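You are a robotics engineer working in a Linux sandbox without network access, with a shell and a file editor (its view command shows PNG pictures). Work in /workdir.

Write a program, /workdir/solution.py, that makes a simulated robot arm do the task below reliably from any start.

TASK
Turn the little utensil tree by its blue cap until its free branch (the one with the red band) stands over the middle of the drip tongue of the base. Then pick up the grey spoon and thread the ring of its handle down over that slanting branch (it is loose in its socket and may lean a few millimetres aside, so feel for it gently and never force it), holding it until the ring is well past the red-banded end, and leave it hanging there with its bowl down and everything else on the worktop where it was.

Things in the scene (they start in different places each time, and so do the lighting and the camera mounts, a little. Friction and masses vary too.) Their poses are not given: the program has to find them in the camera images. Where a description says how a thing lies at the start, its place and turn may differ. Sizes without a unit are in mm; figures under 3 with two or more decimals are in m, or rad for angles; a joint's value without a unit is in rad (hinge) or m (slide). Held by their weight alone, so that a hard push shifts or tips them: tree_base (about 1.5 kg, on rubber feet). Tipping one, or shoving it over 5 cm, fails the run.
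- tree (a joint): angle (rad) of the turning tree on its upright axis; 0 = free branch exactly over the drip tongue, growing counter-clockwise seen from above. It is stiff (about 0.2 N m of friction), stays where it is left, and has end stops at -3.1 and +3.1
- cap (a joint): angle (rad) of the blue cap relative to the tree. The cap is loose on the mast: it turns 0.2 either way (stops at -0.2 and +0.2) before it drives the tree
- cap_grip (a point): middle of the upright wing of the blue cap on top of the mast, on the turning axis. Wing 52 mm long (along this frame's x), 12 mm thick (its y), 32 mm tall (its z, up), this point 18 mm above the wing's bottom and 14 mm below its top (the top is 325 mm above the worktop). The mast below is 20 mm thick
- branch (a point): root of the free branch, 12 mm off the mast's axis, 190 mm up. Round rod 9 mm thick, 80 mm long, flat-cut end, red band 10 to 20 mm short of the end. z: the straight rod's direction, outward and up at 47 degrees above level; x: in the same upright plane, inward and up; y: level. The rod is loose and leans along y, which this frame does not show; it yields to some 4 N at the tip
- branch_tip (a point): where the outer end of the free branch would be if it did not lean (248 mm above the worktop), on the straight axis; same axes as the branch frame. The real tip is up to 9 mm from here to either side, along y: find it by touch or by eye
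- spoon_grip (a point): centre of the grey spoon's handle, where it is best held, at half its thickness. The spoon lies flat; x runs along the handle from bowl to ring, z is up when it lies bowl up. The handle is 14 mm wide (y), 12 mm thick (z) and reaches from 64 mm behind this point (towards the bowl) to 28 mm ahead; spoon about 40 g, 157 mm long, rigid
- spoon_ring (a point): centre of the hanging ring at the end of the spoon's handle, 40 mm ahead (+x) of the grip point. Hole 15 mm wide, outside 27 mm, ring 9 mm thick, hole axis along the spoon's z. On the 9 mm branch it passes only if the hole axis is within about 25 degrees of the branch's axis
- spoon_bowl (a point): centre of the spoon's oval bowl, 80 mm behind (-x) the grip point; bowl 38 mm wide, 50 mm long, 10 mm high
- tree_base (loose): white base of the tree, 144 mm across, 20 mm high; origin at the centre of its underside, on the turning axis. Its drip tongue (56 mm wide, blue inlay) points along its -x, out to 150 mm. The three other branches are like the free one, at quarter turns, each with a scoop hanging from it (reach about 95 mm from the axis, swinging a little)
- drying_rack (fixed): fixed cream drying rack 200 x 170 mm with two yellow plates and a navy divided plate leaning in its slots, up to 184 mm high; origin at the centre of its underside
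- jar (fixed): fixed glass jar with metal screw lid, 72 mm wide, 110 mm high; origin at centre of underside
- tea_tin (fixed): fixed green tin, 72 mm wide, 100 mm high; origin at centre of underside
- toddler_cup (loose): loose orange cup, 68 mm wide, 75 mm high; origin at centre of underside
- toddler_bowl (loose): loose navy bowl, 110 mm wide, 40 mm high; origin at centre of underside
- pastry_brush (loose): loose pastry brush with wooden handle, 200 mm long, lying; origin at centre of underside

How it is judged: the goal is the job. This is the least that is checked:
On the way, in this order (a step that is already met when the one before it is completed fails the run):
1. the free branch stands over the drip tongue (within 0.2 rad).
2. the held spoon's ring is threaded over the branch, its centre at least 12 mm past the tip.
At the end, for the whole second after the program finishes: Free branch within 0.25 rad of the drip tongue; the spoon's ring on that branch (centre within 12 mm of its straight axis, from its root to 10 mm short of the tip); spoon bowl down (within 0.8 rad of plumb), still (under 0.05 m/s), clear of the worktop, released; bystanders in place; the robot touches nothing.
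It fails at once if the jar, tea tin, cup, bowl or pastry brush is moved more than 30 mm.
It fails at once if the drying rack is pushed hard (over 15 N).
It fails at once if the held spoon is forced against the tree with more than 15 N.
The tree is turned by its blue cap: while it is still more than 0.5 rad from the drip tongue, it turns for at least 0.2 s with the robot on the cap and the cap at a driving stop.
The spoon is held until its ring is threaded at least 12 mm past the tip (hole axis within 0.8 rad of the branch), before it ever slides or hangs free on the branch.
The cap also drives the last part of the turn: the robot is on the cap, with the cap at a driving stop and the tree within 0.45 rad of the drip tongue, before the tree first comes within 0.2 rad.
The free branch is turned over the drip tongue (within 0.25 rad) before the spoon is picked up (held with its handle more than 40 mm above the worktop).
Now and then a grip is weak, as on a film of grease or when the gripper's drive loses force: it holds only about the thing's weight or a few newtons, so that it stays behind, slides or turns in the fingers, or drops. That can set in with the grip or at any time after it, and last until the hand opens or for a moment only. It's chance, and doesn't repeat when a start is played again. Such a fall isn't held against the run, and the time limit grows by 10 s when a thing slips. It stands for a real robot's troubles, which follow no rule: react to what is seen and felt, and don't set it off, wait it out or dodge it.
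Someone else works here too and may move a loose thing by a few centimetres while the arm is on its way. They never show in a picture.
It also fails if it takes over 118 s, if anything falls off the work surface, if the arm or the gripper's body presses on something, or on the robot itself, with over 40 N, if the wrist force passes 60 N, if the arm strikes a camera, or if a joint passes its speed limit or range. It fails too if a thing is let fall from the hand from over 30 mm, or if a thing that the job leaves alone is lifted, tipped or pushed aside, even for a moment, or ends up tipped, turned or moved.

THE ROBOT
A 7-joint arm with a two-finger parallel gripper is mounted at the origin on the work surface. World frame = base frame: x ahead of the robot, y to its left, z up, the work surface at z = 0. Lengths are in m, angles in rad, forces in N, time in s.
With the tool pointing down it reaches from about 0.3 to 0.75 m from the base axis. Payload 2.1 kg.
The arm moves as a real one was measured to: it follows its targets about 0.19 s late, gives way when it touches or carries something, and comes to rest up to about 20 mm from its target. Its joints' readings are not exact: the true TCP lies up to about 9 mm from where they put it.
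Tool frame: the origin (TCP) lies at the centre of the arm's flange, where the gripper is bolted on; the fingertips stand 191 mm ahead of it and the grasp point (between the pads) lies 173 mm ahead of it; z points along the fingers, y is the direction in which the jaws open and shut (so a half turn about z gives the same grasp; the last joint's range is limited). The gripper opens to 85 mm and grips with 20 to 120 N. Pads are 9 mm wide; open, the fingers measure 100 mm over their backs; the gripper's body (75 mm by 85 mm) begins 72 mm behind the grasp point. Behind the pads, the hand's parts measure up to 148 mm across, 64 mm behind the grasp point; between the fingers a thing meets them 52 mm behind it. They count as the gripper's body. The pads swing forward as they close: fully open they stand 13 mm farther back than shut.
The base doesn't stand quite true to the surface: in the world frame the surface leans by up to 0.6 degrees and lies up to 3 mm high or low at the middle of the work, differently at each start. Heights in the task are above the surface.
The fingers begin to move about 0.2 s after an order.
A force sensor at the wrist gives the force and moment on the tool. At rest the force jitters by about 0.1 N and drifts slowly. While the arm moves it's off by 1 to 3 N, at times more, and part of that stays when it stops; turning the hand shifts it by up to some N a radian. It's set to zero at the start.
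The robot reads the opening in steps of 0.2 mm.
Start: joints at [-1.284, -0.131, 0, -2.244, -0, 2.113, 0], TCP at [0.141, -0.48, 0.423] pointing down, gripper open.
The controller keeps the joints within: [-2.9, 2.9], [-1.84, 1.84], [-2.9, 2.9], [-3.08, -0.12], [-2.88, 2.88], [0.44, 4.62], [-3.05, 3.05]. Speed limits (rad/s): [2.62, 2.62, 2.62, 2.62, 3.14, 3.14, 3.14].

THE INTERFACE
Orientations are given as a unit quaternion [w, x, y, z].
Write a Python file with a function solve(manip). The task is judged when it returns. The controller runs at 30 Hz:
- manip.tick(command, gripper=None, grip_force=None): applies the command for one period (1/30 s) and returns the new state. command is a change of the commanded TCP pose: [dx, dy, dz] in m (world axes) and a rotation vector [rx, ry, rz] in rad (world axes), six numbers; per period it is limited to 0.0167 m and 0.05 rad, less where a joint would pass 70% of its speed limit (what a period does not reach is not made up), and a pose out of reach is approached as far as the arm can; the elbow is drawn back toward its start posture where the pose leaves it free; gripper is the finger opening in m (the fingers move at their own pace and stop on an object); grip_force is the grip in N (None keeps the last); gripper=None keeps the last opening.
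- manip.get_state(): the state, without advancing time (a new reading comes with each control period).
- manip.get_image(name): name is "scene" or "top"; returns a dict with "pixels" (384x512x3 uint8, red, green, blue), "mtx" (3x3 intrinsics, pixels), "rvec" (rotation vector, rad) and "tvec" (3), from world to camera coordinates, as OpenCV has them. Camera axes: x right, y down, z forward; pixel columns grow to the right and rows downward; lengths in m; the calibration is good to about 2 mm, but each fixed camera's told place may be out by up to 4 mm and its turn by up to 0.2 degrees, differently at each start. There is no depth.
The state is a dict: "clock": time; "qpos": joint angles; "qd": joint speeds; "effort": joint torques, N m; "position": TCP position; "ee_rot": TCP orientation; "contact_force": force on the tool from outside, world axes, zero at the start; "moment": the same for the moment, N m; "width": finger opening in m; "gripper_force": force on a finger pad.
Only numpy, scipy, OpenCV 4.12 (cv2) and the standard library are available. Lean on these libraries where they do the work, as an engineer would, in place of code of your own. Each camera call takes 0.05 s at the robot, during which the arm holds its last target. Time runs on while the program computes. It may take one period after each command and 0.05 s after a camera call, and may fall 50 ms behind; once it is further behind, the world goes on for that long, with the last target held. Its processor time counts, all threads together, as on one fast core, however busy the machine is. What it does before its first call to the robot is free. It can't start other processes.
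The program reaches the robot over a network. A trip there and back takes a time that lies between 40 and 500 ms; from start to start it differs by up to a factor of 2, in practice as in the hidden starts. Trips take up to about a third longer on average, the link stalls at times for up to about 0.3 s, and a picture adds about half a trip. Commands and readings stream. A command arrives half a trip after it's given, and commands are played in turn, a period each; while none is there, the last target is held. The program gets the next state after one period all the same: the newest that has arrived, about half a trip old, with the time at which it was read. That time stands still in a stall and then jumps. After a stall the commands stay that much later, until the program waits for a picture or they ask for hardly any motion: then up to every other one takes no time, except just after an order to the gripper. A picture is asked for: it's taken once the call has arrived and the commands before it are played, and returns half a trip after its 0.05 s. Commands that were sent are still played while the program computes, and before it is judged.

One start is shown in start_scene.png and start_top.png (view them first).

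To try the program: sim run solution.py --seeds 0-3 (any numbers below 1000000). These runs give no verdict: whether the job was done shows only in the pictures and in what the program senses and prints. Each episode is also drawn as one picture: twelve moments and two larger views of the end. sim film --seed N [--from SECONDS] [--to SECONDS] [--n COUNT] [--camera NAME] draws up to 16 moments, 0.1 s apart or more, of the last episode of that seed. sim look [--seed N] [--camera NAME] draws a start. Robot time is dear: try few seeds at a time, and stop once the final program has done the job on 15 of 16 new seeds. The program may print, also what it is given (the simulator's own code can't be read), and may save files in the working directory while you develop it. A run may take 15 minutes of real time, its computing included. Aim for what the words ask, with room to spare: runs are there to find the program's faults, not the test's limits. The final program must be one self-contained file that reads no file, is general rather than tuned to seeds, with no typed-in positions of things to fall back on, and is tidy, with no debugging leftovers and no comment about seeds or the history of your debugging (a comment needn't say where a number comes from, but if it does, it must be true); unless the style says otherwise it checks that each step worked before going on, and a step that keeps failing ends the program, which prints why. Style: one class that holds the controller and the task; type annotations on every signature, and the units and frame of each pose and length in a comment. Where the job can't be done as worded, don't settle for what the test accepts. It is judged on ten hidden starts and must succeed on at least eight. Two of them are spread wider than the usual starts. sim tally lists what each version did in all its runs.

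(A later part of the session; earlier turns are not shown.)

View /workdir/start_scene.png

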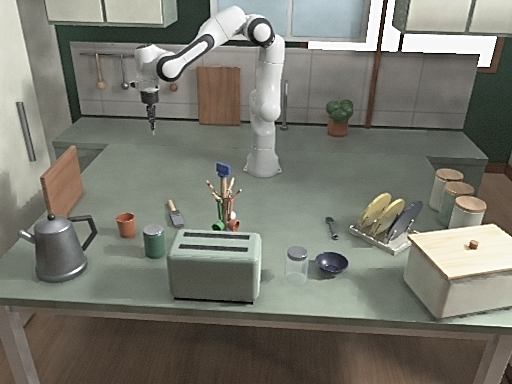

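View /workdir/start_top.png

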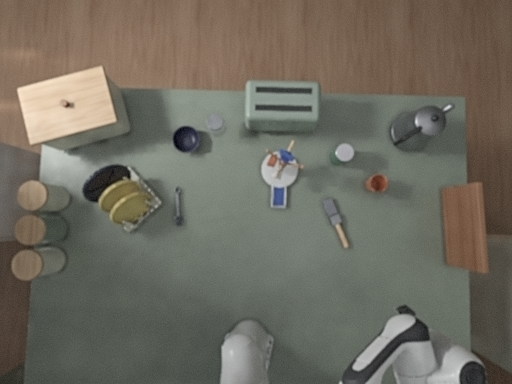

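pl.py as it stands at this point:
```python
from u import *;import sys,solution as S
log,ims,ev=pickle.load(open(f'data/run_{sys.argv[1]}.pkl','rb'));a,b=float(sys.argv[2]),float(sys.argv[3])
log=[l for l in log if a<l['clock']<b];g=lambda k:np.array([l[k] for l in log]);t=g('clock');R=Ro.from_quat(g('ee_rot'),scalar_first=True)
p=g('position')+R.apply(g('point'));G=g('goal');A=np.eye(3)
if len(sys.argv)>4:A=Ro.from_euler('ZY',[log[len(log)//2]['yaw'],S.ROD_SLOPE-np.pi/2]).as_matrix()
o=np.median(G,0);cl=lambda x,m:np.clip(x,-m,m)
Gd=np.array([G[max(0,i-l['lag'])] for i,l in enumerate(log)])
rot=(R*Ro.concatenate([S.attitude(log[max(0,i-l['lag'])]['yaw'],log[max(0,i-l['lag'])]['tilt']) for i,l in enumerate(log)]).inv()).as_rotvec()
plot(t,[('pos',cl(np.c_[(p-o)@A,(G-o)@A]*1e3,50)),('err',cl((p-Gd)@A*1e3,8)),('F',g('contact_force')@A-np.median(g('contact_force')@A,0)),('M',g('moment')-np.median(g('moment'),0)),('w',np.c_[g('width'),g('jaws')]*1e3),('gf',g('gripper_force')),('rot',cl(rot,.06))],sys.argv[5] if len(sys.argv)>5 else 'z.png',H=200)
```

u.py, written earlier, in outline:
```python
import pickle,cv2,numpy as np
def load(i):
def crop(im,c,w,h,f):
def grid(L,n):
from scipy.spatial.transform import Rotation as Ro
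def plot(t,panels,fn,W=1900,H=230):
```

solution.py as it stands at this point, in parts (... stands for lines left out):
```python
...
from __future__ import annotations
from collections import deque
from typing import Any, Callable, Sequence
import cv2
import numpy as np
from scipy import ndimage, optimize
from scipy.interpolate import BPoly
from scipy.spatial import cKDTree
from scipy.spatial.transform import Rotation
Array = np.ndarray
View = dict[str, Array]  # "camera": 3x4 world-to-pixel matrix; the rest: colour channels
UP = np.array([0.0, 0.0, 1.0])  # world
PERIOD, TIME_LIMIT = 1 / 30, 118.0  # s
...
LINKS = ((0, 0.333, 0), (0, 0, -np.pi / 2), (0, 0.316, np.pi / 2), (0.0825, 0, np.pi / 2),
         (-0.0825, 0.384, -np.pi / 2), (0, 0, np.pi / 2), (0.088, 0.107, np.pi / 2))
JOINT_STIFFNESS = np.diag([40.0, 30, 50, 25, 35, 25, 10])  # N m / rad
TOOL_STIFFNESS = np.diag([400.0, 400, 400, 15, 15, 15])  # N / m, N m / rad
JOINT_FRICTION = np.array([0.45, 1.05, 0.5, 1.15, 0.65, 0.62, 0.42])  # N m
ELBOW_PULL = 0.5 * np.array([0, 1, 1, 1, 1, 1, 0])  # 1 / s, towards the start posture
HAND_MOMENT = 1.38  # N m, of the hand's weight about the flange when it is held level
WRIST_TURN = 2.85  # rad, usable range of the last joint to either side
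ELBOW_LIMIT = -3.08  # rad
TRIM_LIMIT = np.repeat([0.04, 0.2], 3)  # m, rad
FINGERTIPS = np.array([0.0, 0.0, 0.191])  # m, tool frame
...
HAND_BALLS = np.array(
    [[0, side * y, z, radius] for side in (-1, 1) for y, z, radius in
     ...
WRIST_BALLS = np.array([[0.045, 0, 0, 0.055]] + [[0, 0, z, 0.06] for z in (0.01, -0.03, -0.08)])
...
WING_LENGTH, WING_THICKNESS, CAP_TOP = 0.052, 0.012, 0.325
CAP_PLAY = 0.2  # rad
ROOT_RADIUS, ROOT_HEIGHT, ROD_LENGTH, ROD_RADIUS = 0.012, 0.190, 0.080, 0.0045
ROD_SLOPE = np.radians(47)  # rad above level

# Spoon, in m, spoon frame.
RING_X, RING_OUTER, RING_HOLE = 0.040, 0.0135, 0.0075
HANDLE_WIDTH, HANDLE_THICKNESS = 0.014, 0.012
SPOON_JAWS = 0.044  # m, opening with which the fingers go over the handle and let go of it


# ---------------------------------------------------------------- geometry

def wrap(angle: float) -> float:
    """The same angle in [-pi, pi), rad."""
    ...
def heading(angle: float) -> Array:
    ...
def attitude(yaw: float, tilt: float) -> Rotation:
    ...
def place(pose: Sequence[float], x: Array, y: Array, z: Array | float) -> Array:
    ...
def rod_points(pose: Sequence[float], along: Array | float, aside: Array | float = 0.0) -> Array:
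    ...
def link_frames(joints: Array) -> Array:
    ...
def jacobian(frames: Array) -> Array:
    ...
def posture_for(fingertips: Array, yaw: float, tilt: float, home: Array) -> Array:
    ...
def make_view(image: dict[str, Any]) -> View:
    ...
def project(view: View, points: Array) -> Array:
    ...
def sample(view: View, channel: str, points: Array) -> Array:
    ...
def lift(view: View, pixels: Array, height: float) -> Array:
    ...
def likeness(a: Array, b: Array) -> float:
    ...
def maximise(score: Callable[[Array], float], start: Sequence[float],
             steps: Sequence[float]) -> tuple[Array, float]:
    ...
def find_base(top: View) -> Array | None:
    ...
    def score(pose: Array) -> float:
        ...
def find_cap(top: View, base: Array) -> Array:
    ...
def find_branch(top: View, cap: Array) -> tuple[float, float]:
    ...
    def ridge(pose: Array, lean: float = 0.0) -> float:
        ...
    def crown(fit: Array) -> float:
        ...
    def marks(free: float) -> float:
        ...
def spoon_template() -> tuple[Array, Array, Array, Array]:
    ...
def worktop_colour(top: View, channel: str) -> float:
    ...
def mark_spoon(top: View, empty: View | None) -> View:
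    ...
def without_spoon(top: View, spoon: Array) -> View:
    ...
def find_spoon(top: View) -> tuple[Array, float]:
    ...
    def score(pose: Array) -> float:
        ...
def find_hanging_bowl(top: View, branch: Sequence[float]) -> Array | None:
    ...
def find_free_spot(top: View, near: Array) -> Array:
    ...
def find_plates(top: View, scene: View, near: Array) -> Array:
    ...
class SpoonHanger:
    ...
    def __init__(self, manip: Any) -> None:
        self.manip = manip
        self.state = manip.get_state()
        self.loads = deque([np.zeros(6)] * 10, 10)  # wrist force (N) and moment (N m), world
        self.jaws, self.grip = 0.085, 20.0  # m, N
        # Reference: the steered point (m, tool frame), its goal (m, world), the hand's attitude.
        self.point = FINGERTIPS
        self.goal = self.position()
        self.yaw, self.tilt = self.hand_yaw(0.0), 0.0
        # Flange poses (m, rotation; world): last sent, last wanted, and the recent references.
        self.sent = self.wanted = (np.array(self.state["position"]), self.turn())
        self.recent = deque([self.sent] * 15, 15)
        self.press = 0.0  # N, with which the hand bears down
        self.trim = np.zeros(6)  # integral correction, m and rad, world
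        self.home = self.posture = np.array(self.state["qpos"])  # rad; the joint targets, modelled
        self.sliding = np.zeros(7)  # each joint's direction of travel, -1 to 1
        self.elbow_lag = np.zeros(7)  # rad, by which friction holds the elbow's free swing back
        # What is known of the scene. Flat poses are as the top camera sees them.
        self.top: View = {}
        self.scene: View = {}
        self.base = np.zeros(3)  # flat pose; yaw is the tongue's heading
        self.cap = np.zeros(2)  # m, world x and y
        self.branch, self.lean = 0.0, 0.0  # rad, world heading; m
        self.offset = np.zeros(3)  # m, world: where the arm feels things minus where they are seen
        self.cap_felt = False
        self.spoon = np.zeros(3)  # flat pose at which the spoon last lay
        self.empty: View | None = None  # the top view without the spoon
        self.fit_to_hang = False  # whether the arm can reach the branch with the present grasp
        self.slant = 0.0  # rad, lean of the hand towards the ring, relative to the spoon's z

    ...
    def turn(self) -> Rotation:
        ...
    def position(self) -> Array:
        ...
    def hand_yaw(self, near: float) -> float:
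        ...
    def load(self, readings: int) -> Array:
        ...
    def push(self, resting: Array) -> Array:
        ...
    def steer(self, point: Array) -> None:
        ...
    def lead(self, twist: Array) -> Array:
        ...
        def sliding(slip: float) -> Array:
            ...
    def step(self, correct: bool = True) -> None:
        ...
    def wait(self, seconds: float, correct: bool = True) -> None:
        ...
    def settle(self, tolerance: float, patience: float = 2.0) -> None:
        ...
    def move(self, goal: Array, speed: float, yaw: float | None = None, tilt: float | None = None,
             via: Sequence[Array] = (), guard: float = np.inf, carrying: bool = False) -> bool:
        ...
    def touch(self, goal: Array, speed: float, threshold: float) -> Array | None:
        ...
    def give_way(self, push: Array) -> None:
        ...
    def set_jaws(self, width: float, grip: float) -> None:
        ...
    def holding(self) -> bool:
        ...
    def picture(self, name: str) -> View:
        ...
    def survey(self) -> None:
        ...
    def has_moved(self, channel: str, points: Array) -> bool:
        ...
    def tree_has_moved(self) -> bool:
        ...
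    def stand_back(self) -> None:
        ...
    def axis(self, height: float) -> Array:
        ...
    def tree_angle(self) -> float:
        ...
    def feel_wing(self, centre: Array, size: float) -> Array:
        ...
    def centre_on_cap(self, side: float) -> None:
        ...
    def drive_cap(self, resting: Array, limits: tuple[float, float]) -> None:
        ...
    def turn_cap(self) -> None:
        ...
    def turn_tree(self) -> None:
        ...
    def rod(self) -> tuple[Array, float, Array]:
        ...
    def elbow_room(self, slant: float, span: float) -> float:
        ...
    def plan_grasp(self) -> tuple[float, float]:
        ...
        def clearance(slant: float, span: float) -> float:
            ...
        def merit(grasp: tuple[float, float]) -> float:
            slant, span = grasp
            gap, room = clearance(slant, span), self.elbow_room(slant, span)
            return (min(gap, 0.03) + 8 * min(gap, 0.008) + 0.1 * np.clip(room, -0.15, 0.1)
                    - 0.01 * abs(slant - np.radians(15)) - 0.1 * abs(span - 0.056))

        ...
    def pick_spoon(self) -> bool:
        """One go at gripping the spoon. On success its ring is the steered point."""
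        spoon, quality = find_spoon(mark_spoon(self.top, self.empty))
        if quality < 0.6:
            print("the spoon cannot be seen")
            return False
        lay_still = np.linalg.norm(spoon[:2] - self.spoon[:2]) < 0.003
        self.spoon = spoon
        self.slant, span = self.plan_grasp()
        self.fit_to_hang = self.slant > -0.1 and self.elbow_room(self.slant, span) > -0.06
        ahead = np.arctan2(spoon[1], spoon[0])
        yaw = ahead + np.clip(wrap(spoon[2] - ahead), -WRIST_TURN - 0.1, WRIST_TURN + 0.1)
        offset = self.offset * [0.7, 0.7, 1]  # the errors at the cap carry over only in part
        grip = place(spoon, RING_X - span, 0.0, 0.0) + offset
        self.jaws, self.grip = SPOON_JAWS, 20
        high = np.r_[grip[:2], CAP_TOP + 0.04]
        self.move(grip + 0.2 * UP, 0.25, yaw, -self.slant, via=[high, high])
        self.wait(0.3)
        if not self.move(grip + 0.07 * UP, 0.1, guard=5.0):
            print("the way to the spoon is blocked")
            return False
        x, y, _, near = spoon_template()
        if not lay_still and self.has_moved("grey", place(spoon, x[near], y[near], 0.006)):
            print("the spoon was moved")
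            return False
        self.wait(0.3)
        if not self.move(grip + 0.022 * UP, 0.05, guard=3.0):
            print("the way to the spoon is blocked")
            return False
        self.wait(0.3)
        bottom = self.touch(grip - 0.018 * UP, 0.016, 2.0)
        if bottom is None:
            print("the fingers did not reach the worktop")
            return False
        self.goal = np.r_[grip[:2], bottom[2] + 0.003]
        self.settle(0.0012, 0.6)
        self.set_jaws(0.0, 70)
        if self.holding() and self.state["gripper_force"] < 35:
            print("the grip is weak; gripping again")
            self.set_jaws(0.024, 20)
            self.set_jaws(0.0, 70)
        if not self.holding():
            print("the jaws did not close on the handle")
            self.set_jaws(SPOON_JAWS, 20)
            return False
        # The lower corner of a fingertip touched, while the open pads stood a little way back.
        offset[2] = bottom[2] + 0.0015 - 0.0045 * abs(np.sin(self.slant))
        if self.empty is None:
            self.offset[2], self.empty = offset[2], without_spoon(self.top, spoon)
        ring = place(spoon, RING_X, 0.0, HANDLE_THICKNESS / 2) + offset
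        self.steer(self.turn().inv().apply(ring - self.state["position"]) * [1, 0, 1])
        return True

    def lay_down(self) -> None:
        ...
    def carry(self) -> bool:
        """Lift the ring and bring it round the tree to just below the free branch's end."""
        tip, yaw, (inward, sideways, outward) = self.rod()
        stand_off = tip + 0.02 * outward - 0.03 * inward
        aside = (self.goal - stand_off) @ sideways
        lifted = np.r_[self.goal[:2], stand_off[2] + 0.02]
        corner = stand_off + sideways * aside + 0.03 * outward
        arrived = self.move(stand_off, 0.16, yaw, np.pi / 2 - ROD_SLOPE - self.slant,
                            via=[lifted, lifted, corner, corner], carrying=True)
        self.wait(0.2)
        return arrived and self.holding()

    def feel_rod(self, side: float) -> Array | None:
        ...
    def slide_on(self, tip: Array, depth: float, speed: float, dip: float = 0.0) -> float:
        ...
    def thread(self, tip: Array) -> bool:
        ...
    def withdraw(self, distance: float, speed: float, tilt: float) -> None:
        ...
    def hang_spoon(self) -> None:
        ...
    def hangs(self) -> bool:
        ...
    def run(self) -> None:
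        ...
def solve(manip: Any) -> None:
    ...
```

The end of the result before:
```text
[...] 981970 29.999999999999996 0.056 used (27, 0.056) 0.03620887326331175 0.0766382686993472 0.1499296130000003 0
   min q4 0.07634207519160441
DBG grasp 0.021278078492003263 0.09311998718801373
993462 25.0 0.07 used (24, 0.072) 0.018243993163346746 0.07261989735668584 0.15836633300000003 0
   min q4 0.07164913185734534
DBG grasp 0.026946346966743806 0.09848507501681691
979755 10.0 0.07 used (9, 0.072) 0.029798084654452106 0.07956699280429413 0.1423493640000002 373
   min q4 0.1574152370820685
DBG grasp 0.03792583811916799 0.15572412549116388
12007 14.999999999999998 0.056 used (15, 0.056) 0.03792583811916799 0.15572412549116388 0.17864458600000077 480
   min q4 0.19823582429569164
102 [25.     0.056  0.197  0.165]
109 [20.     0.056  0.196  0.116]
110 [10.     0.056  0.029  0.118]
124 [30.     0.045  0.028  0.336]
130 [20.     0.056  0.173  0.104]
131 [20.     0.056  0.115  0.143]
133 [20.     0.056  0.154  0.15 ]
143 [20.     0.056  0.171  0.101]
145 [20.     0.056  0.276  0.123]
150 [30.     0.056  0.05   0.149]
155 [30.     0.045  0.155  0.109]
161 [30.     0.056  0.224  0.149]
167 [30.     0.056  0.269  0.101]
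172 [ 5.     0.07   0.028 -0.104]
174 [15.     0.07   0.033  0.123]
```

```bash
cd /workdir; cat > ed.py <<'E'
exec(open('ed1.py').read())
rep('''        self.fit_to_hang = self.slant > -0.1 and self.elbow_room(self.slant, span) > -0.06
''','''        # The ring passes a little askew too, which makes up for a slight lack of elbow room.
        askew = max(0.03 - self.elbow_room(self.slant, span), 0.0)  # rad
        self.fit_to_hang = self.slant > -0.1 and askew < MOST_ASKEW
        self.hanging_tilt = np.pi / 2 - ROD_SLOPE - self.slant - askew
''')
rep('''        self.fit_to_hang = False''','''        self.hanging_tilt = 0.0  # rad, the hand's tilt that lines the ring up with the branch
        self.fit_to_hang = False''')
rep('''yaw, np.pi / 2 - ROD_SLOPE - self.slant,
                            via''','''yaw, self.hanging_tilt,
                            via''')
rep('''0.1 * np.clip(room, -0.15, 0.1)
''','''0.1 * np.clip(room, -0.1, 0.1)
                    - 0.02 * (room < 0.03 - MOST_ASKEW)
''')
rep('SPOON_JAWS = ','MOST_ASKEW = 0.11  # rad between the ring\'s axis and the branch that threading may start with\nSPOON_JAWS = ')
open('solution.py','w').write(s)
E
python3 ed.py; cat > inj.py <<'E'

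def _inject(mode):
    C=SpoonHanger;st=dict(t=None,done=False);step=C.step
    def arm(name,delay):
        f=getattr(C,name)
        def w(s,*a,**k):
            if st['t'] is None:st['t']=s.state['clock']+delay
            return f(s,*a,**k)
        setattr(C,name,w)
    if mode=='pivot':
        f=C.pick_spoon;pg=C.plan_grasp
        def g(s):
            r=pg(s);return r if st['done'] else (-.45,.056)
        def w(s):
            r=f(s)
            if r and not st['done']:
                st['done']=True;s.slant=.26;s.fit_to_hang=True;s.hanging_tilt=.49;s.steer(np.array([.054,0,.173]))
            return r
        C.plan_grasp=g;C.pick_spoon=w;return
    arm(*mode)
    def s2(s,correct=True):
        if st['t'] is not None and st['t']<s.state['clock']<st['t']+.45:
            m=s.manip;tk=m.tick
            class P:
                def tick(_,c,g,f):return tk(c,.02,f)
            s.manip=P();step(s,correct);s.manip=m
        else:step(s,correct)
    C.step=s2
E
cat > inj.sh <<'E'
(cat solution.py inj.py; echo "_inject($2)"; cat devtail.py) > inj_$1.py; sim run inj_$1.py --seeds $1 | grep -v -E "DBG (moved|bowl)|has_moved False|carry True|turn_cap|hangs True|centre_on|drive_cap"
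E
sh inj.sh 20 "('carry',1.7)" > o1 & sleep 1; sh inj.sh 21 "('feel_rod',3)" > o2 & sleep 1; sh inj.sh 22 "'pivot'" > o3 & sleep 1;  sh inj.sh 23 "('feel_rod',6)" > o4; wait; cat o1 o2 o3 o4
```

```text
seed 20: ran (90.14 s, 3.02 s of it while the program computed)
  peaks (forces smoothed over 0.04 s; joint_speed as a share of its limit): {'wrist_N': 16.03, 'joint_speed': 0.57}; upsets: ['spoon was moved 26 mm at 31.6 s']
  printed:
    [0.0-0.8] survey  base [ 0.5472 -0.1194  3.0577] ang 1.573 lean -0.0066 lag 13
    [28.2-29.1] survey  base [ 0.5465 -0.1193  3.0406] ang 0.033 lean -0.0063 lag 13
    the free branch stands +0.03 rad from the tongue
    DBG grasp 0.11580748854391892 0.15354686508655035
    [29.1-29.1] plan_grasp (np.float64(0.3490658503988659), 0.056) 
    [33.3-33.8] has_moved True 
    the spoon was moved
    [29.1-33.8] pick_spoon False off [ 0.0043 -0.0024  0.    ] spoon [0.6359 0.1198 6.2291] pt [0.    0.    0.191]
    [36.2-37.3] survey  base [ 0.5467 -0.1194  3.0406] ang 0.024 lean -0.0057 lag 14
    DBG grasp 0.11648667408035546 0.15382291294870054
    [37.3-37.3] plan_grasp (np.float64(0.3490658503988659), 0.056) 
    [37.3-47.0] pick_spoon True off [ 0.0043 -0.0024  0.0042] spoon [ 0.6149  0.1358 -0.0557] pt [0.0518 0.     0.1697]
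    [47.0-49.5] carry False 
    the spoon slipped out of the fingers
    [47.0-49.5] hang_spoon  
    [50.6-51.5] survey  base [ 0.5466 -0.1194  3.0398] ang 0.039 lean -0.0064 lag 13
    [51.5-51.5] hangs False 
    DBG grasp 0.04751466017646833 0.15955882424271772
    [51.5-51.5] plan_grasp (np.float64(0.3490658503988659), 0.056) 
    [51.5-61.4] pick_spoon True off [ 0.0043 -0.0024  0.0042] spoon [0.5008 0.1201 5.6491] pt [0.0515 0.     0.1697]
    DBG rod [2.7163 1.8875]
    [65.1-73.3] feel_rod [ 0.4864 -0.1061  0.2546] 
    [75.6-79.4] slide_on 0.028532027806507883 
    DBG caught -0.0031856859316180394
    [81.1-83.1] slide_on 0.05297063090167394 
    the ring is 53 mm past the tip
    [73.3-83.1] thread True 
    [61.4-84.9] hang_spoon  
    [86.4-87.5] survey  base [ 0.5463 -0.1194  3.0401] ang 0.017 lean -0.0044 lag 14
    the spoon hangs on the free branch, +0.02 rad from the tongue
    log 971279
seed 20 drawn, picture: /workdir/pics/film_29_20.png
1 run
seed 21: ran (86.58 s, 1.9 s of it while the program computed)
  peaks (forces smoothed over 0.04 s; joint_speed as a share of its limit): {'wrist_N': 15.64, 'joint_speed': 0.71}
  printed:
    [0.0-0.6] survey  base [ 0.6052 -0.0321  2.7249] ang 1.905 lean 0.0006 lag 11
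    [28.9-29.7] survey  base [ 0.6047 -0.0321  2.719 ] ang 0.011 lean 0.0005 lag 11
    the free branch stands +0.01 rad from the tongue
    DBG grasp 0.0332015339792092 0.2961284906097772
    [29.7-29.7] plan_grasp (np.float64(0.2617993877991494), 0.056) 
    [29.7-39.2] pick_spoon True off [ 0.0003 -0.0087  0.0043] spoon [0.5781 0.3056 5.9556] pt [0.0525 0.     0.1739]
    [43.2-48.9] feel_rod  
    the ring did not go onto the branch
    the spoon slipped out of the fingers
    [39.2-50.1] hang_spoon  
    [51.5-52.2] survey  base [ 0.6046 -0.0321  2.7196] ang 0.006 lean 0.0012 lag 11
    [52.2-52.2] hangs False 
    DBG grasp 0.030077706705419816 0.2959840661547104
    [52.2-52.2] plan_grasp (np.float64(0.2617993877991494), 0.056) 
    [52.2-61.1] pick_spoon True off [ 0.0003 -0.0087  0.0043] spoon [0.4106 0.0406 5.9663] pt [0.0531 0.     0.174 ]
    DBG rod [4.5788 3.9771]
    [63.6-71.4] feel_rod [ 0.5499 -0.0133  0.2559] 
    [73.1-76.8] slide_on 0.0282771741330414 
    DBG caught -0.003216614649968015
    [78.4-80.3] slide_on 0.055280387623794634 
    the ring is 55 mm past the tip
    [71.4-80.3] thread True 
    [61.1-82.0] hang_spoon  
    [83.5-84.2] survey  base [ 0.6047 -0.0319  2.7219] ang 0.009 lean 0.0044 lag 12
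    the spoon hangs on the free branch, +0.01 rad from the tongue
    log 986354
seed 21 drawn, picture: /workdir/pics/film_30_21.png
1 run
seed 22: ran (90.42 s, 1.45 s of it while the program computed)
  peaks (forces smoothed over 0.04 s; joint_speed as a share of its limit): {'wrist_N': 18.01, 'joint_speed': 0.46}
  printed:
    [0.0-0.6] survey  base [ 0.6219 -0.1729  3.1571] ang 1.730 lean 0.0090 lag 12
    [29.1-30.1] survey  base [ 0.6219 -0.1722  3.1467] ang -0.052 lean 0.0065 lag 12
    the free branch stands -0.05 rad from the tongue
    DBG grasp 0.06197131229369252 0.43683098238760687
    [30.1-30.1] plan_grasp (-0.45, 0.056) 
    [30.1-39.8] pick_spoon True off [ 0.0037 -0.0032  0.0028] spoon [0.5925 0.2265 0.4901] pt [0.054 0.    0.173]
    DBG rod [11.3938  2.7174]
    [44.6-53.6] feel_rod [ 0.5703 -0.177   0.2591] 
    [55.8-59.0] slide_on 0.021158884457379158 
    [53.6-59.0] thread False 
    the ring did not go onto the branch
    DBG rod [10.3762 -7.0257]
    [60.3-70.0] feel_rod [ 0.5703 -0.1868  0.2584] 
    [72.2-75.2] slide_on 0.016929517585536527 
    [70.0-75.2] thread False 
    the ring did not go onto the branch
    laying the spoon down to grip it afresh
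    [77.0-84.6] lay_down  
    [39.8-84.6] hang_spoon  
    [87.0-87.9] survey  base [ 0.6198 -0.1695  3.1257] ang -0.077 lean 0.0067 lag 12
    the spoon hangs on the free branch, -0.08 rad from the tongue
    log 13262
seed 22 drawn, picture: /workdir/pics/film_31_22.png
1 run
seed 23: ran (55.67 s, 1.5 s of it while the program computed)
  peaks (forces smoothed over 0.04 s; joint_speed as a share of its limit): {'wrist_N': 18.77, 'joint_speed': 0.49}
  printed:
    [0.0-0.9] survey  base [ 0.6728 -0.0446  2.7297] ang 1.962 lean 0.0007 lag 14
    [27.6-28.9] survey  base [ 0.6752 -0.0411  2.6558] ang 1.689 lean 0.0028 lag 15
    the fingers met something over the cap; looking again
    [35.9-37.0] survey  base [ 0.6752 -0.0411  2.6554] ang 1.692 lean 0.0014 lag 15
    the fingers met something over the cap; looking again
    [44.5-45.5] survey  base [ 0.6752 -0.0411  2.655 ] ang 1.694 lean 0.0026 lag 14
    the fingers met something over the cap; looking again
    [52.8-53.9] survey  base [ 0.6753 -0.0411  2.6555] ang 1.692 lean -0.0001 lag 15
    stopped: the tree would not turn to the tongue
    log 979261
seed 23 drawn, picture: /workdir/pics/film_32_23.png
1 run
```

```bash
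cd /workdir; python3 pl.py 979261 5 36; cp z.png z2.png;  python3 pl.py 13262 44 86 rod z3.png; python3 -c "
from u import *;import solution as S
L=[]
for k,c in(('979261',(.67,-.04)),('13262',(.62,-.17))):
  log,ims,ev=pickle.load(open(f'data/run_{k}.pkl','rb'))
  for n,im,s,_ in [i for i in ims if i[0]=='top'][:3]:
        P=S.make_view(im)['camera']@np.r_[c,.1,1];L.append(crop(im['pixels'],P[:2]/P[2],90,90,6))
cv2.imwrite('z.png',grid(L,3))"
```

View /workdir/z2.png

View /workdir/z3.png

View /workdir/z.png

View /workdir/pics/film_31_22.png

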